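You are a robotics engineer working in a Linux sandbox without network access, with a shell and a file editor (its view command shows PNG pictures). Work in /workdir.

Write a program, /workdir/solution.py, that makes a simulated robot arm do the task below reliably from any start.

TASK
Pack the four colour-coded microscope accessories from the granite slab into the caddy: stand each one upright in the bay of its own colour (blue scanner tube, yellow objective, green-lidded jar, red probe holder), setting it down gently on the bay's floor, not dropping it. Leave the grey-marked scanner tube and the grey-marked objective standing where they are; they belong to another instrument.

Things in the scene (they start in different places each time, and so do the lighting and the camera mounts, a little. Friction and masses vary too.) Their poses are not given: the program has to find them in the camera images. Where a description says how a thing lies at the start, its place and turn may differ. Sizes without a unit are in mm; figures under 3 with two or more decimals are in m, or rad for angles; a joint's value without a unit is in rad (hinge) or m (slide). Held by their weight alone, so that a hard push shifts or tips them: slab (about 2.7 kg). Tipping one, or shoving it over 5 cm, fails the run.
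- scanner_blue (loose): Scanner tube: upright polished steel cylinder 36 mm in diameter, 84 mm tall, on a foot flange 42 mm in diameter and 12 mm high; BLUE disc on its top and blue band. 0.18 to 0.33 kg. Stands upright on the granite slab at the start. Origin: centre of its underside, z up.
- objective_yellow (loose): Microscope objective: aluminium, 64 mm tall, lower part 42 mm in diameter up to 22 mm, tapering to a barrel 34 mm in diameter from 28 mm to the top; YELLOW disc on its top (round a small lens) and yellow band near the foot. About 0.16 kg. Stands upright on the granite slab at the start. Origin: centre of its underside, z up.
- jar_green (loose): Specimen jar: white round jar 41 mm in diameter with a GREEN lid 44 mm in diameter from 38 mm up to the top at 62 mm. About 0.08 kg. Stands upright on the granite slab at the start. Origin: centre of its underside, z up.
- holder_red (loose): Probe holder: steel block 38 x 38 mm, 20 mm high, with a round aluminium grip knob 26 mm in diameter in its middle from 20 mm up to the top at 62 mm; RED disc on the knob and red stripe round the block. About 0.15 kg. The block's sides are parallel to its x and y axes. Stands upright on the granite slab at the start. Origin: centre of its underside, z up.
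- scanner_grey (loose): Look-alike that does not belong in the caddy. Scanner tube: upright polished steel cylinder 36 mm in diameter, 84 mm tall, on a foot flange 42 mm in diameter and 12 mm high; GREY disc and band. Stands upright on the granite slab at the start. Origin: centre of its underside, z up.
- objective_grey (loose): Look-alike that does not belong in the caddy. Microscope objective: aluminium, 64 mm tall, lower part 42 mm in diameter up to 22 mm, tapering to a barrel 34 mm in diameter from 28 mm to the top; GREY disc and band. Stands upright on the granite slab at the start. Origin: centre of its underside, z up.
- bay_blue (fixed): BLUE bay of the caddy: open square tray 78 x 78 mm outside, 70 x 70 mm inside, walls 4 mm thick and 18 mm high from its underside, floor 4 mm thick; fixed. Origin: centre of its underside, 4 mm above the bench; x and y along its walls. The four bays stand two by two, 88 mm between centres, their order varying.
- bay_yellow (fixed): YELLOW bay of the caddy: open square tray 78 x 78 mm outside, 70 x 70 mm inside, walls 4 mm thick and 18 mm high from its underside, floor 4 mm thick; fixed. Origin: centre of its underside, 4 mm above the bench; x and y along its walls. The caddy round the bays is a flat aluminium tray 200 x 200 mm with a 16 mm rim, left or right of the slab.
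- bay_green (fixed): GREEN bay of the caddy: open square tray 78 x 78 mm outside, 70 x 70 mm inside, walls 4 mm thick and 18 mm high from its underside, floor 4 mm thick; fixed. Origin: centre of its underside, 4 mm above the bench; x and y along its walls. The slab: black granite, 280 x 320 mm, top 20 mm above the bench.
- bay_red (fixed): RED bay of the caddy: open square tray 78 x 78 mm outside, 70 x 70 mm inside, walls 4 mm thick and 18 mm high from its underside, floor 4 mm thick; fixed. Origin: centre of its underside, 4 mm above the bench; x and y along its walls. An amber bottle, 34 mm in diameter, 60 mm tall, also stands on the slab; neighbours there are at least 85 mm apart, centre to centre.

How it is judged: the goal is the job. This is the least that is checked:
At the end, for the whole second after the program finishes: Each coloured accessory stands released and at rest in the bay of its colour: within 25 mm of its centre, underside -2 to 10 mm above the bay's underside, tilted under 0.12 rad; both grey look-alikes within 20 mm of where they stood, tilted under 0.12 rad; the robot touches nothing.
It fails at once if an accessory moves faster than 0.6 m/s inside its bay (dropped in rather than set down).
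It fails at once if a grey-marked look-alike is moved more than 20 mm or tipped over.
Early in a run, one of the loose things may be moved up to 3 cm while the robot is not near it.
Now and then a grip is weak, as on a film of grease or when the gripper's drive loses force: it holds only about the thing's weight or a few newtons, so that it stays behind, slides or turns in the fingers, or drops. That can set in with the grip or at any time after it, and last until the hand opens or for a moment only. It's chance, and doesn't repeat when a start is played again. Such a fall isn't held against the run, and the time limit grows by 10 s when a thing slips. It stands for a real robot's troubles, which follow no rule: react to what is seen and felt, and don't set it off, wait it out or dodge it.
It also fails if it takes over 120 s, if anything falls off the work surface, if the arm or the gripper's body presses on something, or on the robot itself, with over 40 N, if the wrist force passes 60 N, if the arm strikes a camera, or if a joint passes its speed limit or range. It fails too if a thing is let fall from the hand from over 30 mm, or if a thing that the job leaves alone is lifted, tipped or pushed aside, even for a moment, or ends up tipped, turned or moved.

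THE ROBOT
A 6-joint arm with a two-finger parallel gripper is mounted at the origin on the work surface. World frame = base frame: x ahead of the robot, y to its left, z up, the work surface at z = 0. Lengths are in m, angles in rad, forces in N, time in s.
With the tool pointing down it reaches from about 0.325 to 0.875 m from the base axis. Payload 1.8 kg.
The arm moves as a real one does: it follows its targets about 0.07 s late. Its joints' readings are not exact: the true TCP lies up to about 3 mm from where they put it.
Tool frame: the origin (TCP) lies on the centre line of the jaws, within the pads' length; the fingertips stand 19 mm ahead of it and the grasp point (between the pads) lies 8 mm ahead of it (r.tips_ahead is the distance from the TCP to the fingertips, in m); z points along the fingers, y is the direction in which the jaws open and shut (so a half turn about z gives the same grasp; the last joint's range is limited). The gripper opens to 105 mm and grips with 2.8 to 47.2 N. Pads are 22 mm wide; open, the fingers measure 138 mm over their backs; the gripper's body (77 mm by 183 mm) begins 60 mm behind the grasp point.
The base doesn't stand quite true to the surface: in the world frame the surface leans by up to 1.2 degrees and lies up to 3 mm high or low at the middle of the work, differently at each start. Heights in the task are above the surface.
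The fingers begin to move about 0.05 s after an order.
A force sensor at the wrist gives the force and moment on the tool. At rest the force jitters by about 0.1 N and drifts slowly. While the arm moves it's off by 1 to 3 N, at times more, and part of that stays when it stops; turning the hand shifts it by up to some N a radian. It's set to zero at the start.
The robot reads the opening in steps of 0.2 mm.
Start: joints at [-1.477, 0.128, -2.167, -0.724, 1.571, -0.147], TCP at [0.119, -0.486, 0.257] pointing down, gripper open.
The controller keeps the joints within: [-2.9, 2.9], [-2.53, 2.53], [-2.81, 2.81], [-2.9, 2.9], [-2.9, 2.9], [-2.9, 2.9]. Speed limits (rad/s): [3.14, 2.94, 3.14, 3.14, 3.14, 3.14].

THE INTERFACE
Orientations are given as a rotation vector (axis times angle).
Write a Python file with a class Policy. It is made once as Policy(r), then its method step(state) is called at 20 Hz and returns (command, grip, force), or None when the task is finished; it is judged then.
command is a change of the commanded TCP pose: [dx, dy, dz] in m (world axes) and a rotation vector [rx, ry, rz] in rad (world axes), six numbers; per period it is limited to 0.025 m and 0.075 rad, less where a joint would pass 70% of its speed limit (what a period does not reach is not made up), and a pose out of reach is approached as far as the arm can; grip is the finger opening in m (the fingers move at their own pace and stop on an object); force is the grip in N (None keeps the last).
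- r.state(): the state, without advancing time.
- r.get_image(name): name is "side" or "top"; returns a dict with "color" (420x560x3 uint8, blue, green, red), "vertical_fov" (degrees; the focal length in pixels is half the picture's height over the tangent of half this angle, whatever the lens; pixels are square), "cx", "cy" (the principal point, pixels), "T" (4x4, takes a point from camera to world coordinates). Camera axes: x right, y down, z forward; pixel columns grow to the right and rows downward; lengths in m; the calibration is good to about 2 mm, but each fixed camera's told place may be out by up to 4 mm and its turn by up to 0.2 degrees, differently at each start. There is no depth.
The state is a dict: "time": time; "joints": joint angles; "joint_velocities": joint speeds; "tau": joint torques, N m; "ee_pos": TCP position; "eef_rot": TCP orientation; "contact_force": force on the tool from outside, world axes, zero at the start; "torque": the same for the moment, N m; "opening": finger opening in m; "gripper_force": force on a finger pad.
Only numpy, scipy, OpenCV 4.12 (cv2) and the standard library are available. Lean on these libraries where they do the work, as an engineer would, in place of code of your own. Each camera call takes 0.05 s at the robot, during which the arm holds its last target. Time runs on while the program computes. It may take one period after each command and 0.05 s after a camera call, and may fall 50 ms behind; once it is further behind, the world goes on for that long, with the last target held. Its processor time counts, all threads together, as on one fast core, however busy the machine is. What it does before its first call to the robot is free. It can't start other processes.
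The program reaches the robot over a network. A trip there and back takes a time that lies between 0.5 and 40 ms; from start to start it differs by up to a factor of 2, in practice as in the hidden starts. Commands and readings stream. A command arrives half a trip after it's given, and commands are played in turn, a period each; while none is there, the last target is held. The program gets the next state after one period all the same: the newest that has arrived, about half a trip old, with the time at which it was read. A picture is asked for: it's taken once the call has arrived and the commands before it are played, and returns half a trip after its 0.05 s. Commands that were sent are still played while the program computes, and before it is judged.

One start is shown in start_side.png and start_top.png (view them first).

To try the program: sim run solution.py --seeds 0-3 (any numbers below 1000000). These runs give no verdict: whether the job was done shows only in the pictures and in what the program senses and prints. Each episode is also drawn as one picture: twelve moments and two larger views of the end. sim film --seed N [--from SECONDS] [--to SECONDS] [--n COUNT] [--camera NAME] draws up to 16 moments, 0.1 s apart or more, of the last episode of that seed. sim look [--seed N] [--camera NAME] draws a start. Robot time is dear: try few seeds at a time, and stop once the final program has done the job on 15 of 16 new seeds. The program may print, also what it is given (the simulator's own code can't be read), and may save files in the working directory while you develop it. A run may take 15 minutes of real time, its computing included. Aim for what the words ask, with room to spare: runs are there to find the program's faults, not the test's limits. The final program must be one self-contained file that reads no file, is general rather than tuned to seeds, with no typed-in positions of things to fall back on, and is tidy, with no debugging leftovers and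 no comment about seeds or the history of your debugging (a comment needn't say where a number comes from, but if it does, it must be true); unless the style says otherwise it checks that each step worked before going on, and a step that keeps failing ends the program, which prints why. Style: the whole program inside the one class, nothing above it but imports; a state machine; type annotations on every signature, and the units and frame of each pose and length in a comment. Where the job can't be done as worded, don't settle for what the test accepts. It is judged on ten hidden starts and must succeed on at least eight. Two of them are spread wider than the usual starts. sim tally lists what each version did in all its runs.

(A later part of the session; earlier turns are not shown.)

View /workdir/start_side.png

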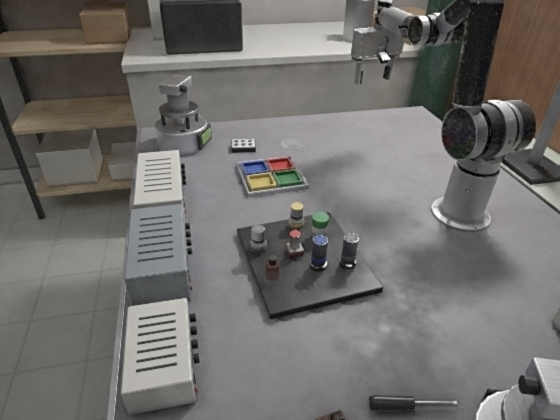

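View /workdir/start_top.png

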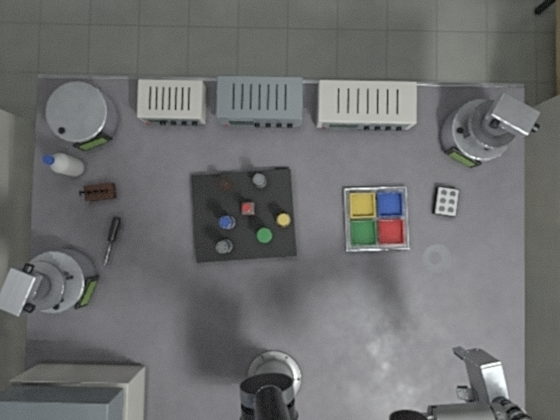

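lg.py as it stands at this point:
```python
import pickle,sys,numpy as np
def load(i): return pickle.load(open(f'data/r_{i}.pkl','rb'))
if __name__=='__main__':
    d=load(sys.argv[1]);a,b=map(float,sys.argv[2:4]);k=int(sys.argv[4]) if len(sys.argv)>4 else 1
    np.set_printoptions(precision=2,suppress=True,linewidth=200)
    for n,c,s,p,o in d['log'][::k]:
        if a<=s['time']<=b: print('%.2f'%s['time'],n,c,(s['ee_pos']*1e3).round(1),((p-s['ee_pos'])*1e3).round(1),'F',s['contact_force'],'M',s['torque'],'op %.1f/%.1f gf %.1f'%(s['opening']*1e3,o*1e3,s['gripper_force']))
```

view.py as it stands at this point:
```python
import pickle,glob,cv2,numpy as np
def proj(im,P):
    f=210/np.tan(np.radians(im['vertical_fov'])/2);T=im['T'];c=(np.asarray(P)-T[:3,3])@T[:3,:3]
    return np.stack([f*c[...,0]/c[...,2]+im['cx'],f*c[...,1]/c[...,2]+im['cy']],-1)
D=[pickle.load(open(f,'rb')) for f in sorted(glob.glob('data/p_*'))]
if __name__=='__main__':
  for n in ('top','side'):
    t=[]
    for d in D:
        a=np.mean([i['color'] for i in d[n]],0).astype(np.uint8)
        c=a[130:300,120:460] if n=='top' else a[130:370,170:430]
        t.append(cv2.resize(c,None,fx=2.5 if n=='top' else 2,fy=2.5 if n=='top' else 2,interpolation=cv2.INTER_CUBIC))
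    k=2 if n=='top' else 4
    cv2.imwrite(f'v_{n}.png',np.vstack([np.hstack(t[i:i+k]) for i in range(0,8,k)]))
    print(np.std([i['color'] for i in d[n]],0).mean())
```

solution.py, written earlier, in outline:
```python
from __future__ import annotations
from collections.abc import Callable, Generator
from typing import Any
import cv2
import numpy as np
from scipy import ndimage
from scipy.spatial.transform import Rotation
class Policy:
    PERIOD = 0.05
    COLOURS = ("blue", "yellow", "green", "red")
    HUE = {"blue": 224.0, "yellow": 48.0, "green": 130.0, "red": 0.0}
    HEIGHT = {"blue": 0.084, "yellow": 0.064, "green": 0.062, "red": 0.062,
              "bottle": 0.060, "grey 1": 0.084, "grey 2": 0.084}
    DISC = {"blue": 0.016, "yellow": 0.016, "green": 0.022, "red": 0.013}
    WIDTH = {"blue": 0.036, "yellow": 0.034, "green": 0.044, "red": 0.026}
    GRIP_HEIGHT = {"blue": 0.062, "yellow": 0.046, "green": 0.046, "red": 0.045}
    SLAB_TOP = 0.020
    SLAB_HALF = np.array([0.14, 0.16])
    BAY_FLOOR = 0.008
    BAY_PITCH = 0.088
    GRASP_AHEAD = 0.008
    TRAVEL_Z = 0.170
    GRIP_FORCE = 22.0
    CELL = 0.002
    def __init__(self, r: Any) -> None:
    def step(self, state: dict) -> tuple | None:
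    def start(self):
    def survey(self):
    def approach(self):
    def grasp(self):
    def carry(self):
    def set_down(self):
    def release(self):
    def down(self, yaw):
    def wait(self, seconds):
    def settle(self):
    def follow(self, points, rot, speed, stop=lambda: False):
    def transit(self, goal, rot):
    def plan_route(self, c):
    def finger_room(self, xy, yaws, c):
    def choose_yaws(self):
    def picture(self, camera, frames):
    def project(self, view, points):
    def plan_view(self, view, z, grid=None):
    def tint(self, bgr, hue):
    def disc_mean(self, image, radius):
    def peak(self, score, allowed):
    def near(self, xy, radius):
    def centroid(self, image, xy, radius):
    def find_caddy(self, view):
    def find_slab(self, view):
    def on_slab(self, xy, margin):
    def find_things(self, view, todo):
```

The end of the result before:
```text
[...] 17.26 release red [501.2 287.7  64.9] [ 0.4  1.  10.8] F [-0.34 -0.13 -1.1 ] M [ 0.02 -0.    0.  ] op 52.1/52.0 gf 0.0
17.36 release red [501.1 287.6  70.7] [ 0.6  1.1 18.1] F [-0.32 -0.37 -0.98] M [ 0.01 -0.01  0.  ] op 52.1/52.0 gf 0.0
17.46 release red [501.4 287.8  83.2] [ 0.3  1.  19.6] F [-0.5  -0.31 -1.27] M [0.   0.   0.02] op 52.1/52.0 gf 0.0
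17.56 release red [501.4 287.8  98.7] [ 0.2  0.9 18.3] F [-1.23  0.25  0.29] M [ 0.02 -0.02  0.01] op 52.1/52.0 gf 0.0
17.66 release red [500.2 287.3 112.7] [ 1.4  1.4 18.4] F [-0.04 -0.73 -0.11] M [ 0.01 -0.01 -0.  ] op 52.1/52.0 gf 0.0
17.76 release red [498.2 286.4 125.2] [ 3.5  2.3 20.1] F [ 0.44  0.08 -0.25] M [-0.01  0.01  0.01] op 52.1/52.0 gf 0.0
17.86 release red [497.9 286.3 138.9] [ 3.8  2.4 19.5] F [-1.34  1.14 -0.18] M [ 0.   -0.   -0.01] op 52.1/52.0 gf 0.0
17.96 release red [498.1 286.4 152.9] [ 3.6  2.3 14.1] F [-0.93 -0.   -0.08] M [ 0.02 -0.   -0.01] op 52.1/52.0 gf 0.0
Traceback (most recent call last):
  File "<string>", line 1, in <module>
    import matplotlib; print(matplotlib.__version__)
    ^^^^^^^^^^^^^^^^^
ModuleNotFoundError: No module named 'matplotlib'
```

```bash
cd /workdir; cat > v2.py <<'E'
from lg import *;from view import proj;import cv2
def crop(im,P,n,k):
    u,v=np.round(proj(im,P)).astype(int);a=cv2.copyMakeBorder(im['color'],n,n,n,n,0)[v:v+2*n,u:u+2*n]
    return cv2.resize(a,(k,k),interpolation=cv2.INTER_CUBIC)
if __name__=='__main__':
  rows=[]
  for i in sys.argv[1:]:
    d=load(i);c=np.r_[np.mean(list(d['bays'].values()),0),.04]
    L=lambda st,n:[x[3] for x in d['im'] if x[1]==st and x[2]==n]
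    g=[s['ee_pos'] for n,_,s,_,_ in d['log'] if n=='grasp'][0]
    rows.append(np.hstack([crop(L('survey','top')[-1],c,45,450),crop(L('survey','side')[-1],c,60,450),crop(L('approach','side')[0],g-[0,0,.07],70,450),crop(L('set_down','side')[-1],c,60,450)]))
  cv2.imwrite('z.png',np.vstack(rows))
E
python3 v2.py 4597458913 4597457695 4597484170 4597622910
```

View /workdir/z.png

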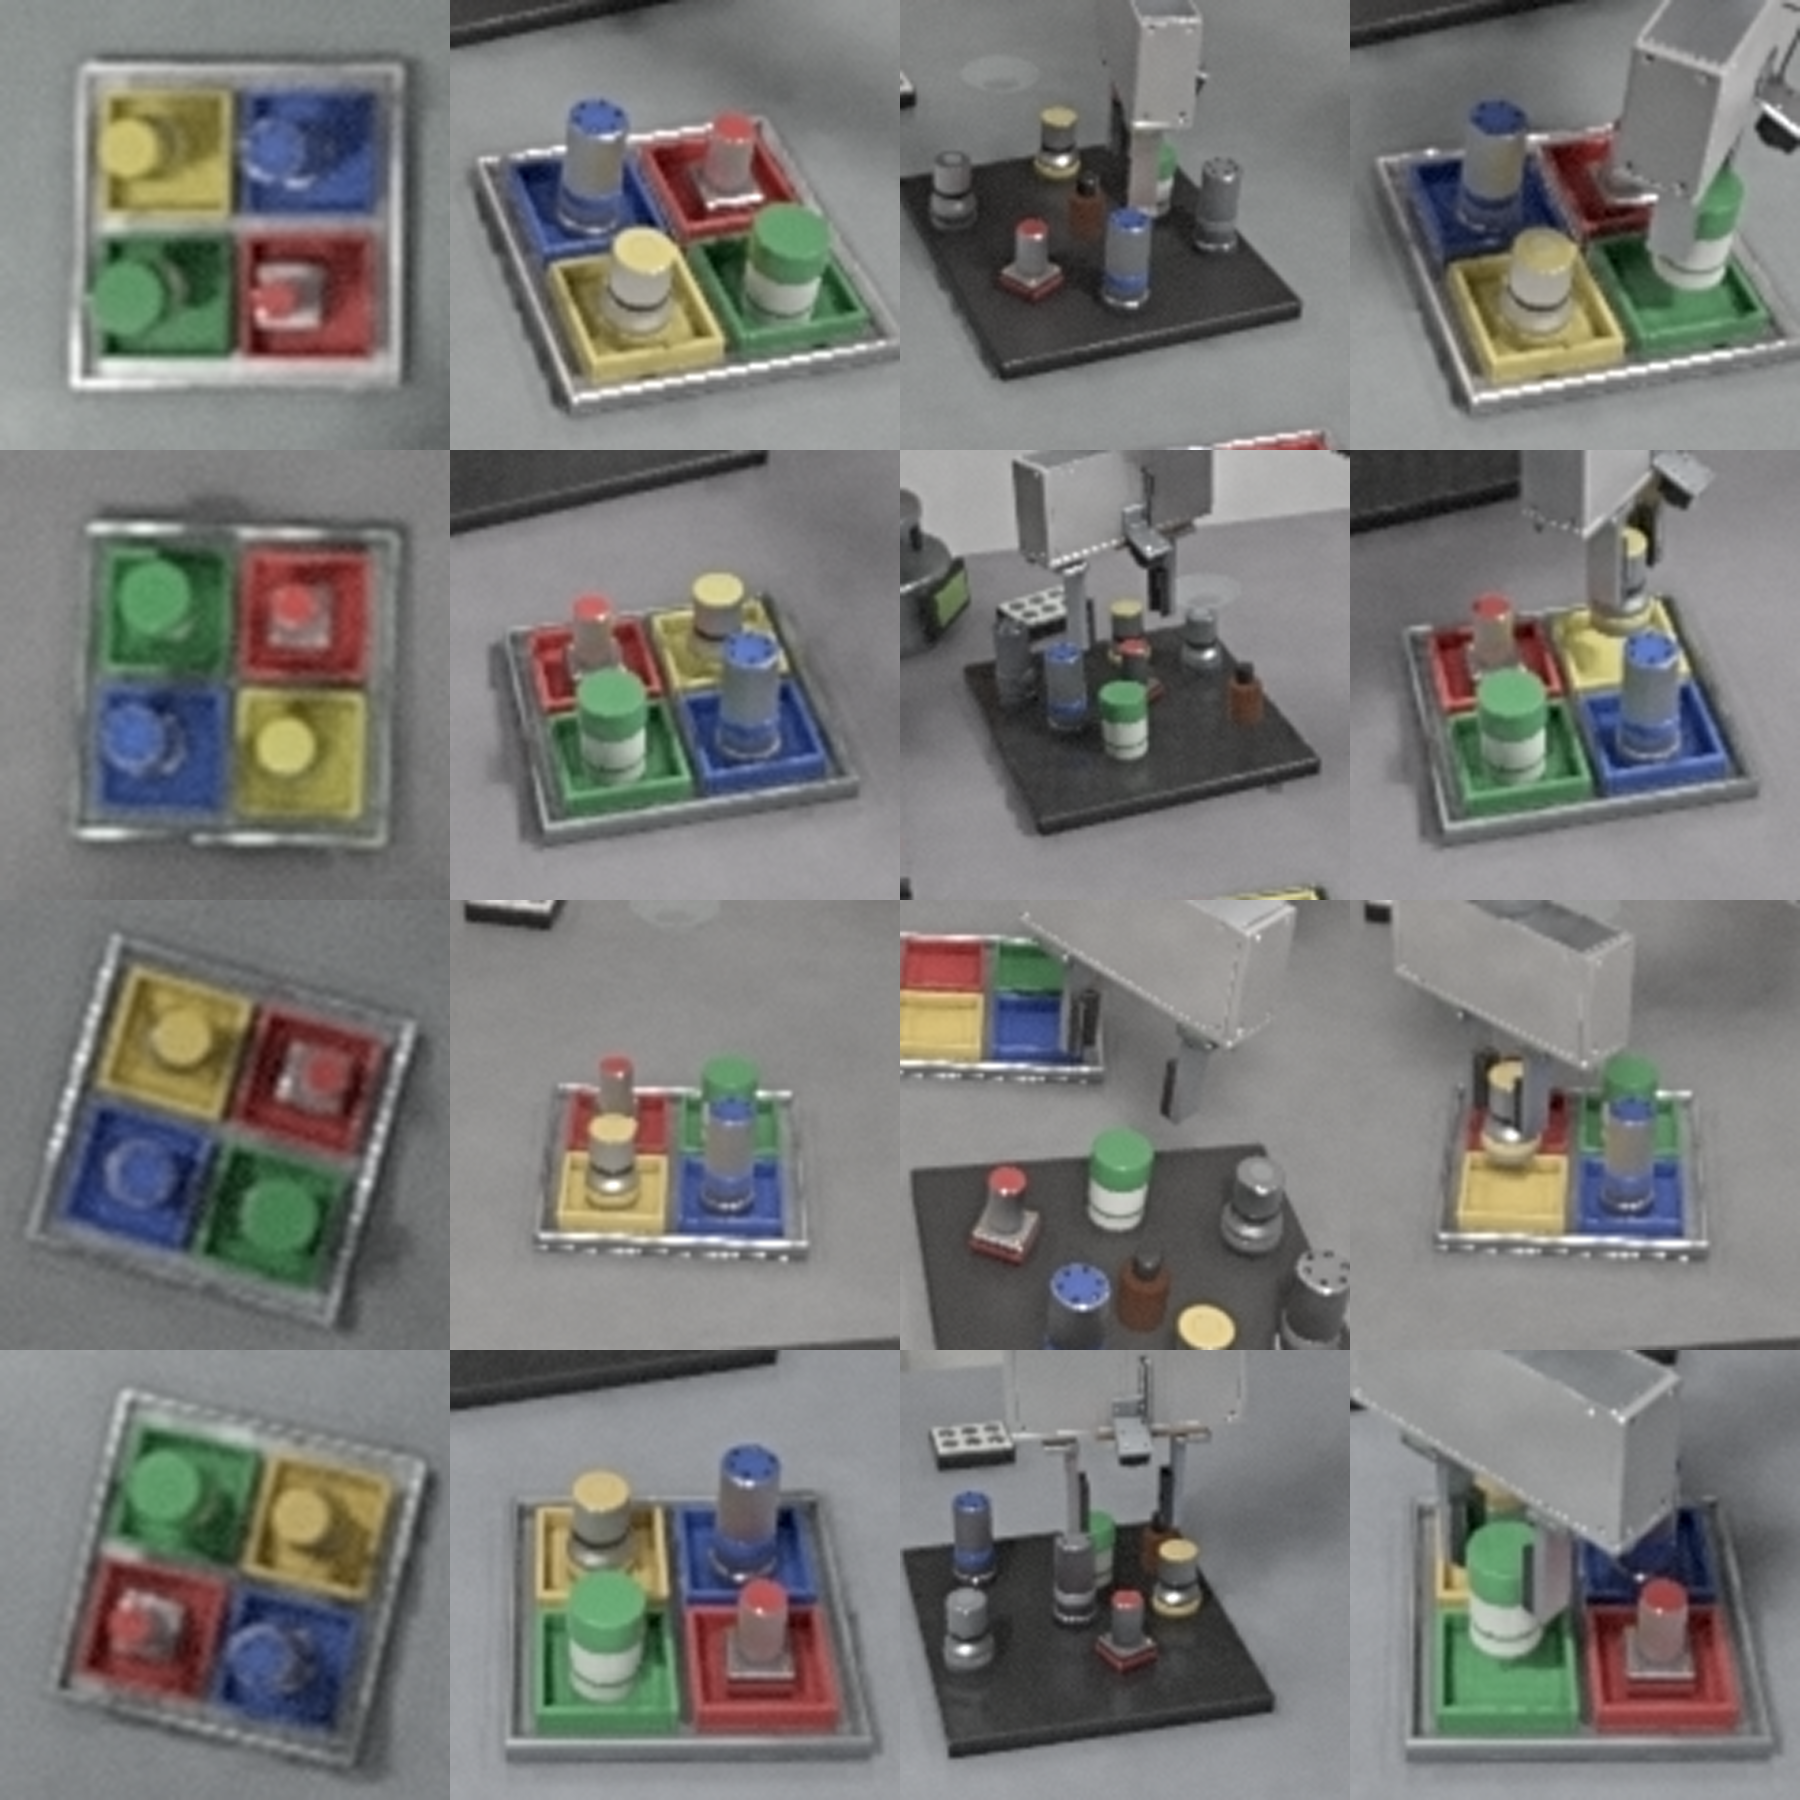

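```bash
cd /workdir; cat > t2.py <<'E'
from lg import *;from solution import *
np.set_printoptions(precision=1,suppress=True,linewidth=200)
def rnd(p,img,r,floor):
    sl=np.array(np.gradient(cv2.GaussianBlur(img,(0,0),1)));sl/=np.maximum(np.linalg.norm(sl,axis=0),floor)
    o=np.mgrid[-15:16,-15:16];d=np.maximum(np.hypot(*o),1);ring=np.exp(-((d-r/p.CELL)/1.2)**2)
    return -sum(cv2.filter2D(s,-1,k/d*ring/ring.sum()) for s,k in zip(sl,o))
for i in sys.argv[1:]:
    d=load(i);p=Policy(None)
    def L(st,n):
        x=[x[3] for x in d['im'] if x[1]==st and x[2]==n];return [{**a,'color':np.mean([a['color'],b['color']],0,dtype=np.float32)} for a,b in zip(x[::2],x[1::2])]
    t0=L('start','top')[0];p.find_caddy(t0);p.find_slab(t0);p.find_things(t0,p.COLOURS);th0=dict(p.things)
    T,S=L('survey','top'),L('survey','side');p.find_things(T[0],p.COLOURS);print(i,'moved',{k:round(np.linalg.norm(p.things[k]-th0[k])*1e3) for k in th0})
    for lab,k,z,W in (('slab',0,.02,p.things),('empty',0,.008,p.bays),('bay',-1,.008,p.bays)):
        s=lab
        for c in p.COLOURS:
            s+=' | '+c[0]
            for V in (T[k],S[k]):
                pl=p.plan_view(V,z+p.HEIGHT[c]);ti=p.tint(pl,p.HUE[c]);a=rnd(p,np.log(pl.max(-1)+1),p.DISC[c],.02);b=rnd(p,ti,p.DISC[c],2.)
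                g=np.clip(p.disc_mean(ti,p.DISC[c]*.7)/40,0,1)
                xy,v=p.peak(np.maximum(a,b)*g,p.near(W[c],.03));s+=' %.2f(%.2f %.2f)%s'%(v,p.peak(a*g,p.near(xy,.003))[1],p.peak(b*g,p.near(xy,.003))[1],((xy-W[c])*1e3).round().astype(int))
        print(s)
E
python3 t2.py 4597458913 4597457695 4597484170 4597622910
```

```text
4597458913 moved {'blue': 0, 'yellow': 0, 'green': 0, 'red': 0, 'bottle': 0, 'grey 1': 2, 'grey 2': 2}
slab | b 1.00(0.94 1.00)[ 1 -1] 0.99(0.69 0.99)[-5 -3] | y 1.00(1.00 1.00)[0 1] 0.99(0.99 0.98)[-4  3] | g 1.00(0.98 1.00)[0 0] 0.87(0.46 0.87)[ 0 14] | r 1.00(0.66 1.00)[ 0 -1] 0.99(0.86 0.99)[-6 -3]
empty | b 0.61(0.61 0.55)[ 14 -15] 0.38(0.09 0.42)[ 0 29] | y 0.57(0.35 0.61)[ 13 -27] 0.49(0.09 0.49)[ 7 21] | g 0.72(0.72 0.41)[ -1 -11] 0.52(-0.15 0.52)[ 5 25] | r 0.54(0.54 0.52)[18 -1] 0.59(0.59 0.05)[10  1]
bay | b 0.83(0.77 0.83)[0 5] 1.00(-0.26 1.00)[-6 -3] | y 0.97(0.97 0.92)[3 9] 0.97(0.97 0.95)[-5  1] | g 0.93(0.76 0.93)[3 9] 0.92(0.71 0.92)[-5  7] | r 0.94(0.60 0.94)[ 2 11] 0.98(0.75 0.98)[-6  1]
4597457695 moved {'blue': 0, 'yellow': 0, 'green': 0, 'red': 0, 'bottle': 0, 'grey 1': 0, 'grey 2': 0}
slab | b 1.00(0.99 1.00)[1 0] 0.97(0.73 0.97)[ 3 -4] | y 1.00(1.00 1.00)[ 0 -1] 0.99(0.99 0.98)[ 2 -7] | g 1.00(0.89 1.00)[0 1] 0.97(0.97 0.88)[ 4 -3] | r 1.00(0.98 1.00)[-1  0] 0.96(0.94 0.96)[ 3 -4]
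empty | b 0.62(0.62 0.61)[ 9 -3] 0.02(0.02 -0.01)[ 7 27] | y 0.62(0.54 0.62)[ 17 -23] 0.42(0.18 0.42)[-5 29] | g 0.74(0.74 0.60)[-5 -5] 0.36(0.09 0.43)[-1 29] | r 0.58(0.46 0.58)[9 7] 0.70(0.70 0.10)[ 1 15]
bay | b 0.96(0.88 0.96)[7 7] 0.98(0.74 0.98)[9 1] | y 0.99(0.99 0.89)[1 5] 1.00(1.00 0.99)[ 5 -1] | g 0.97(0.91 0.97)[3 1] 0.87(0.87 0.82)[ 7 -1] | r 0.97(0.97 0.89)[-1  3] 0.98(0.92 0.98)[ 3 -1]
4597484170 moved {'blue': 0, 'yellow': 0, 'green': 0, 'red': 0, 'bottle': 0, 'grey 1': 0, 'grey 2': 0}
slab | b 1.00(0.80 1.00)[0 0] 1.00(0.92 1.00)[ 0 -2] | y 1.00(1.00 1.00)[-1  0] 1.00(0.99 1.00)[-1 -2] | g 1.00(1.00 1.00)[ 1 -1] 0.94(0.69 0.94)[ 7 15] | r 1.00(0.71 1.00)[ 1 -1] 1.00(0.98 1.00)[1 1]
empty | b 0.61(0.61 0.60)[-10   7] 0.00(0.00 -0.00)[ 4 27] | y 0.59(0.44 0.59)[-23 -10] 0.01(0.06 -0.01)[ 3 30] | g 0.73(0.73 0.66)[-5  4] 0.01(0.02 -0.01)[ 5 30] | r 0.53(0.52 0.53)[ 10 -11] 0.00(0.00 -0.00)[-4 11]
bay | b 0.70(0.70 0.40)[8 3] 0.99(0.61 0.99)[8 9] | y 0.97(0.97 0.79)[ 1 -2] 0.98(0.98 0.98)[5 6] | g 0.98(0.98 0.84)[1 2] 0.95(0.36 0.95)[ 7 16] | r 0.90(0.90 0.89)[ 2 -3] 0.97(0.08 0.97)[6 9]
4597622910 moved {'blue': 0, 'yellow': 0, 'green': 0, 'red': 0, 'bottle': 0, 'grey 1': 0, 'grey 2': 0}
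slab | b 1.00(0.96 1.00)[ 1 -1] 0.98(-0.29 0.98)[-1  1] | y 1.00(0.99 1.00)[-1 -1] 0.99(0.99 0.98)[-1  7] | g 1.00(1.00 1.00)[ 1 -1] 0.92(0.24 0.92)[-1  5] | r 1.00(0.88 1.00)[ 0 -1] 0.99(0.96 0.99)[-2  3]
empty | b 0.60(0.60 0.55)[  6 -14] 0.07(0.10 -0.07)[12 28] | y 0.58(0.53 0.58)[  5 -29] 0.47(-0.00 0.48)[21 21] | g 0.68(0.68 0.59)[ -2 -19] 0.45(0.13 0.50)[ 8 29] | r 0.58(0.58 0.52)[14 -7] 0.42(0.25 0.43)[-12  27]
bay | b 0.89(0.89 0.82)[4 4] 1.00(-0.14 1.00)[0 6] | y 0.97(0.97 0.84)[1 1] 0.99(0.99 0.99)[-1  3] | g 0.94(0.94 0.87)[ 0 -1] 0.90(0.66 0.90)[ 0 11] | r 0.93(0.64 0.93)[2 5] 0.94(0.92 0.94)[0 3]
```

```bash
cd /workdir; cat > v3.py <<'E'
from v2 import *
from scipy.spatial.transform import Rotation as R
rows=[]
for i in sys.argv[1:]:
    d=load(i);row=[]
    for t,st,n,im in [x for x in d['im'] if x[1]=='approach' and x[2]=='top'][:4]:
        s=[s for _,_,s,_,_ in d['log'] if s['time']>=t][0];Rm=R.from_rotvec(s['eef_rot']).as_matrix()
        o=np.stack(np.meshgrid(np.linspace(-.13,.13,450),np.linspace(-.13,.13,450),[-.13],indexing='ij'),-1)[:,:,0]
        a=cv2.remap(im['color'],proj(im,s['ee_pos']+o@Rm.T).astype(np.float32),None,cv2.INTER_CUBIC)
        k=450/.26;cv2.rectangle(a,(int(225-.0915*k),int(225-.0385*k)),(int(225+.0915*k),int(225+.0385*k)),(0,0,255),1);row.append(a)
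    rows.append(np.hstack(row))
cv2.imwrite('z.png',np.vstack(rows))
E
python3 v3.py 4597458913 4597457695 4597484170 4597622910
```

View /workdir/z.png

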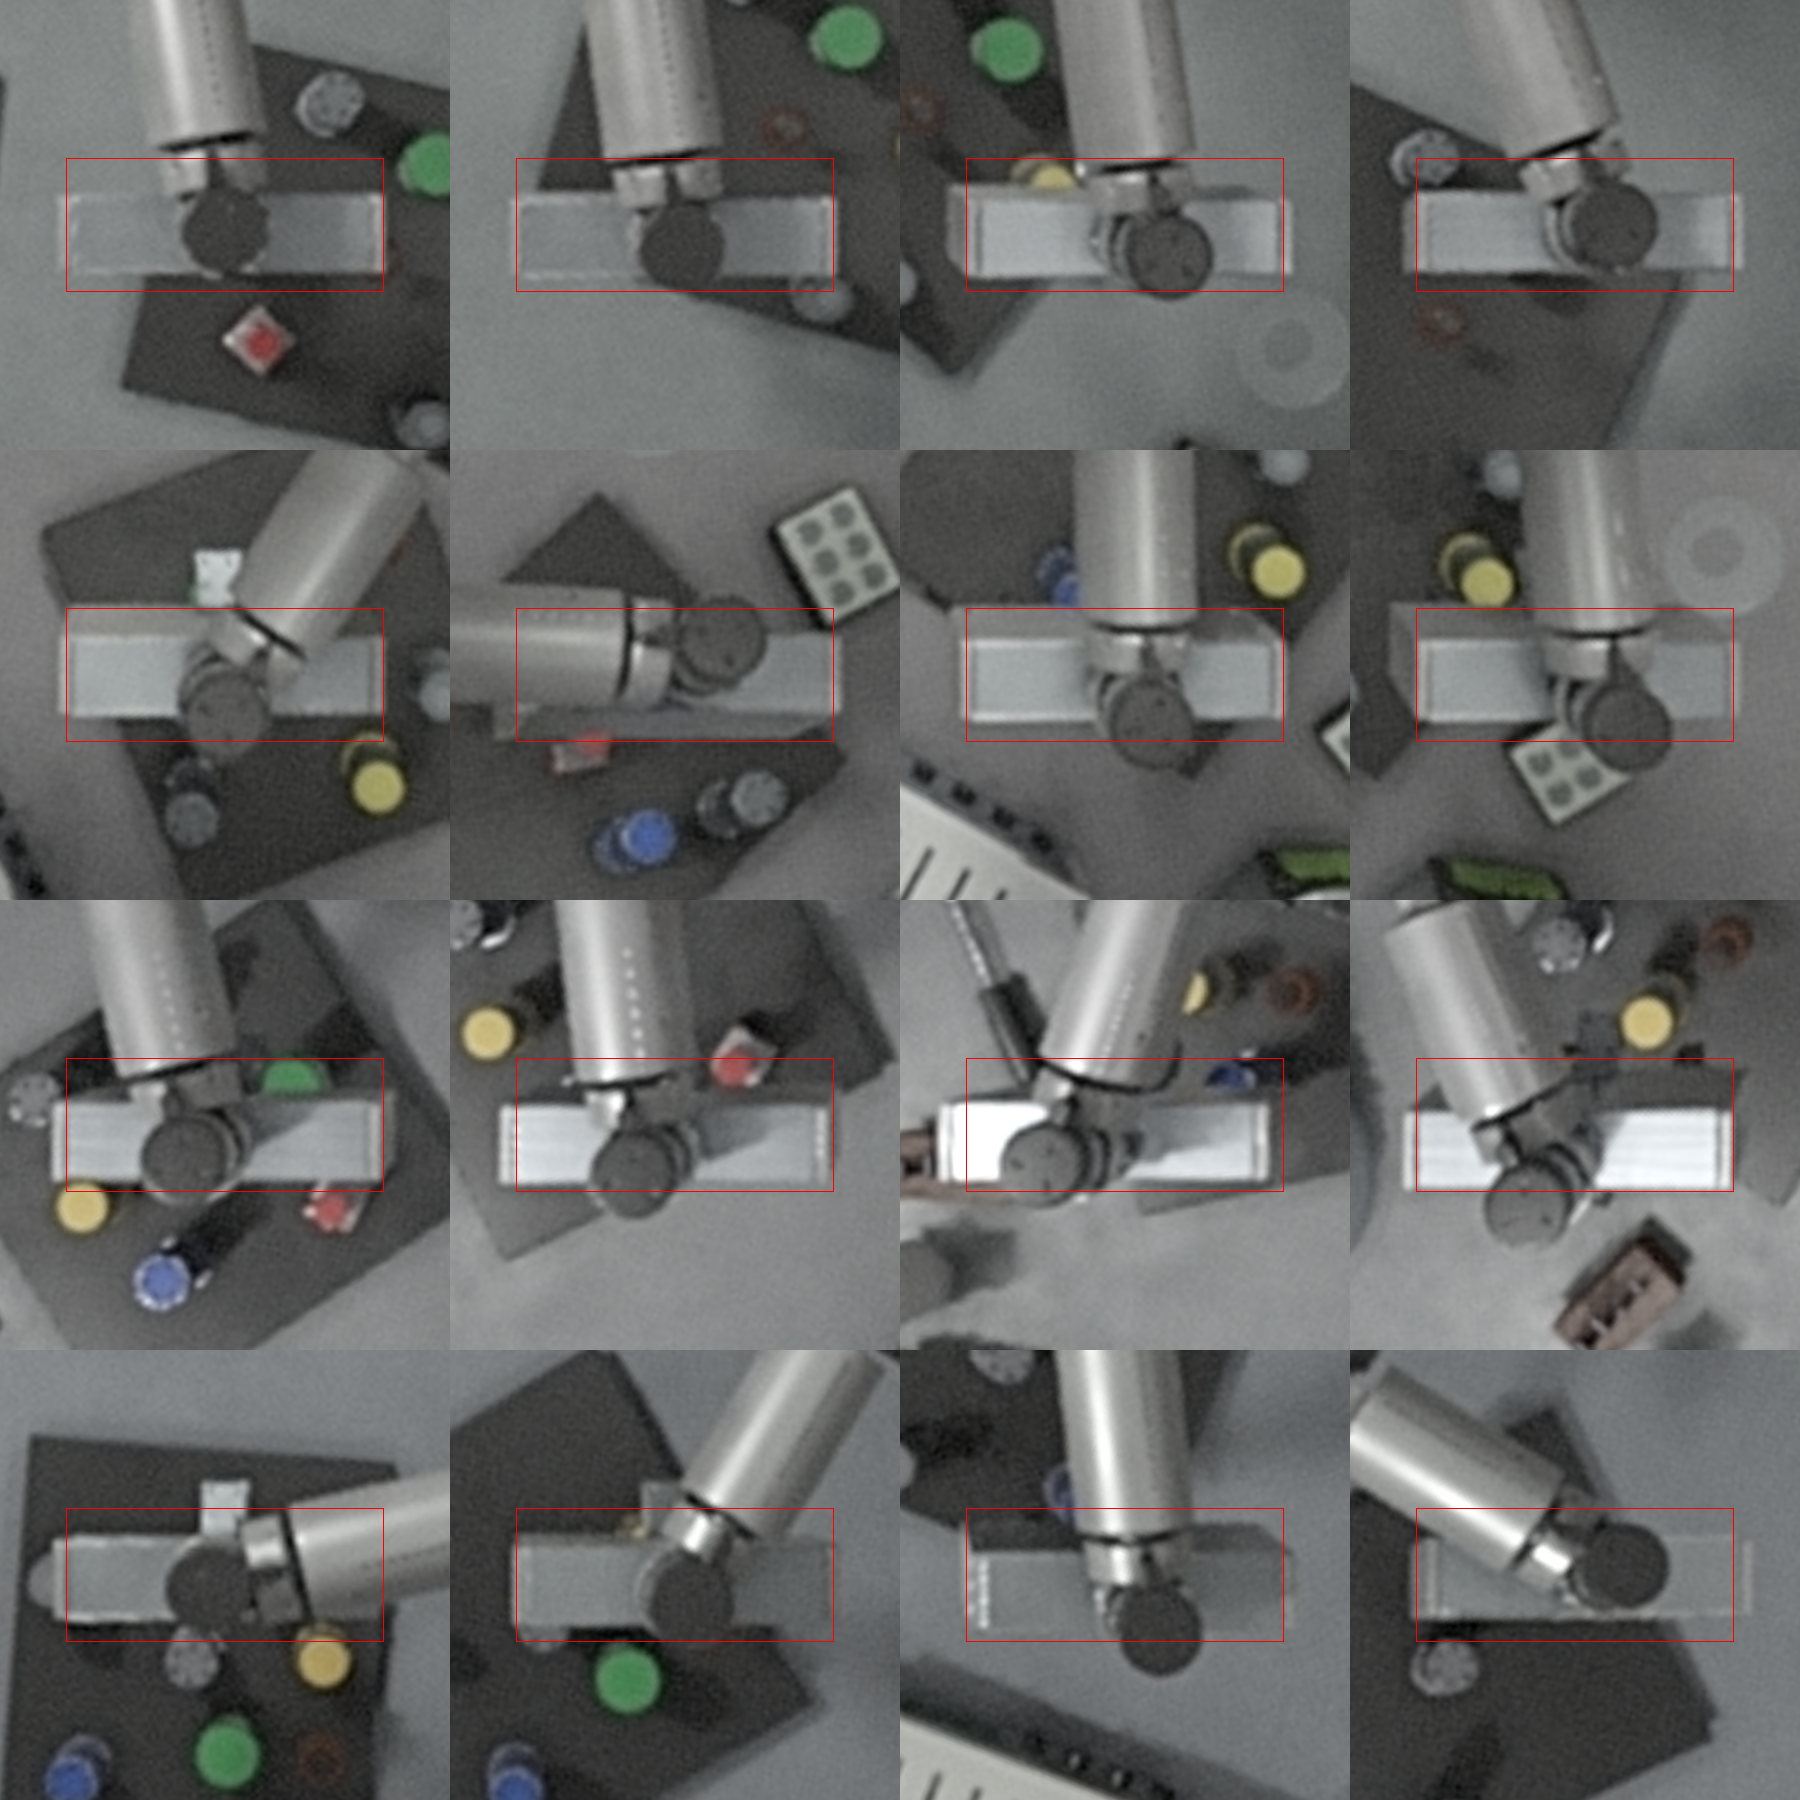

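```bash
cd /workdir; cat > t3.py <<'E'
from lg import *;from solution import *
np.set_printoptions(precision=1,suppress=True,linewidth=200)
def rnd(img,r,floor,cell):
    sl=np.array(np.gradient(cv2.GaussianBlur(img,(0,0),1)));sl/=np.maximum(np.linalg.norm(sl,axis=0),floor)
    o=np.mgrid[-32:33,-32:33];d=np.maximum(np.hypot(*o),1);ring=np.exp(-((d-r/cell)/1.5)**2)
    return sum(cv2.filter2D(s,-1,k/d*ring/ring.sum()) for s,k in zip(sl,o))
p=Policy(None);o=np.stack(np.meshgrid(*[np.linspace(-.07,.07,141)]*2,indexing='ij'),-1)
data=[]
for i in sys.argv[1:]:
    d=load(i);data.append([({**im,'color':im['color'].astype(np.float32)},[s for _,_,s,_,_ in d['log'] if s['time']>=t][0]) for t,st,n,im in d['im'] if st=='approach' and n=='top'])
for h in (.19,.2,.21,.22,.23,.24):
  for r in (.021,.022,.023):
    out=[]
    for run in data:
        a=[]
        for im,s in run:
            c=s['ee_pos']+Rotation.from_rotvec(s['eef_rot']).apply([0,0,-h])
            sc=rnd(np.log(p.plan_view(im,c[2],o+c[:2]).mean(-1)+1),r,.02,.001)[45:96,45:96];k=np.unravel_index(sc.argmax(),sc.shape);a.append([k[0]-25,k[1]-25,100*sc.max()])
        out.append(np.array(a))
    print(h,r,np.mean([a[:,:2].std(0) for a in out]).round(2),np.mean([a[:,2].mean() for a in out]).round(),[a[:,:2].mean(0) for a in out],min(a[:,2].min() for a in out).round())
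E
python3 t3.py 4597458913 4597457695 4597484170 4597622910
```

```text
0.19 0.021 7.9 59.0 [array([4. , 3.2]), array([-7.2,  2.5]), array([7.5, 9.2]), array([  6.4, -13.4])] 45.0
0.19 0.022 6.51 64.0 [array([ 5.2, -7.2]), array([-12.5,   5.5]), array([ 7.5, 13. ]), array([  4.6, -11.6])] 35.0
0.19 0.023 5.93 71.0 [array([ 4.5, -6. ]), array([-3.5,  4. ]), array([ 7.5, 17. ]), array([  3.8, -10.6])] 47.0
0.2 0.021 5.47 59.0 [array([10.2,  5.8]), array([ 4. , -7.2]), array([6.8, 8.8]), array([  5.2, -11.4])] 41.0
0.2 0.022 5.41 65.0 [array([ 5.2, -5.8]), array([-10.5,   6. ]), array([ 7. , 12.2]), array([ 3.6, -9.8])] 33.0
0.2 0.023 4.89 72.0 [array([ 4.5, -4.5]), array([ 1.2, -3.8]), array([ 6.8, 13.5]), array([ 2.8, -8.6])] 48.0
0.21 0.021 5.41 60.0 [array([8.5, 1.8]), array([ 3., -4.]), array([6. , 5.5]), array([ 4.6, -9.6])] 40.0
0.21 0.022 3.89 66.0 [array([ 5.5, -3.5]), array([-0.2, -0.5]), array([6., 9.]), array([ 2.2, -7. ])] 35.0
0.21 0.023 3.49 73.0 [array([ 3.5, -2.8]), array([-0.5,  3. ]), array([6. , 9.8]), array([ 2. , -6.6])] 49.0
0.22 0.021 4.14 62.0 [array([ 5.8, -2.8]), array([-1.2, -1. ]), array([5.5, 1.8]), array([ 2.8, -6.6])] 37.0
0.22 0.022 3.32 69.0 [array([ 5.2, -2. ]), array([-1.5,  3.2]), array([5.5, 5.5]), array([ 1.2, -5. ])] 45.0
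0.22 0.023 2.91 74.0 [array([ 3.8, -1.5]), array([-1.5,  6.2]), array([5.2, 5.8]), array([ 1.4, -4.8])] 51.0
0.23 0.021 3.49 63.0 [array([ 6. , -1.2]), array([-8.2,  5.5]), array([5. , 1.2]), array([ 1.6, -4.2])] 34.0
0.23 0.022 2.93 71.0 [array([ 5.2, -0.2]), array([-2. ,  6.8]), array([4.5, 2.2]), array([ 0.6, -3. ])] 48.0
0.23 0.023 2.53 74.0 [array([ 4. , -0.2]), array([-2.5, 10. ]), array([4.2, 2.2]), array([ 0.8, -2.6])] 51.0
0.24 0.021 3.6 65.0 [array([6. , 0.5]), array([-2.8, -0.8]), array([ 4.2, -2.2]), array([ 0.6, -2.2])] 35.0
0.24 0.022 2.49 72.0 [array([6. , 1.2]), array([-3.5, 10. ]), array([ 4. , -1.8]), array([-0.4, -1. ])] 46.0
0.24 0.023 2.08 73.0 [array([4., 1.]), array([-3.5, 13. ]), array([ 3.8, -1.2]), array([ 0., -1.])] 47.0
```

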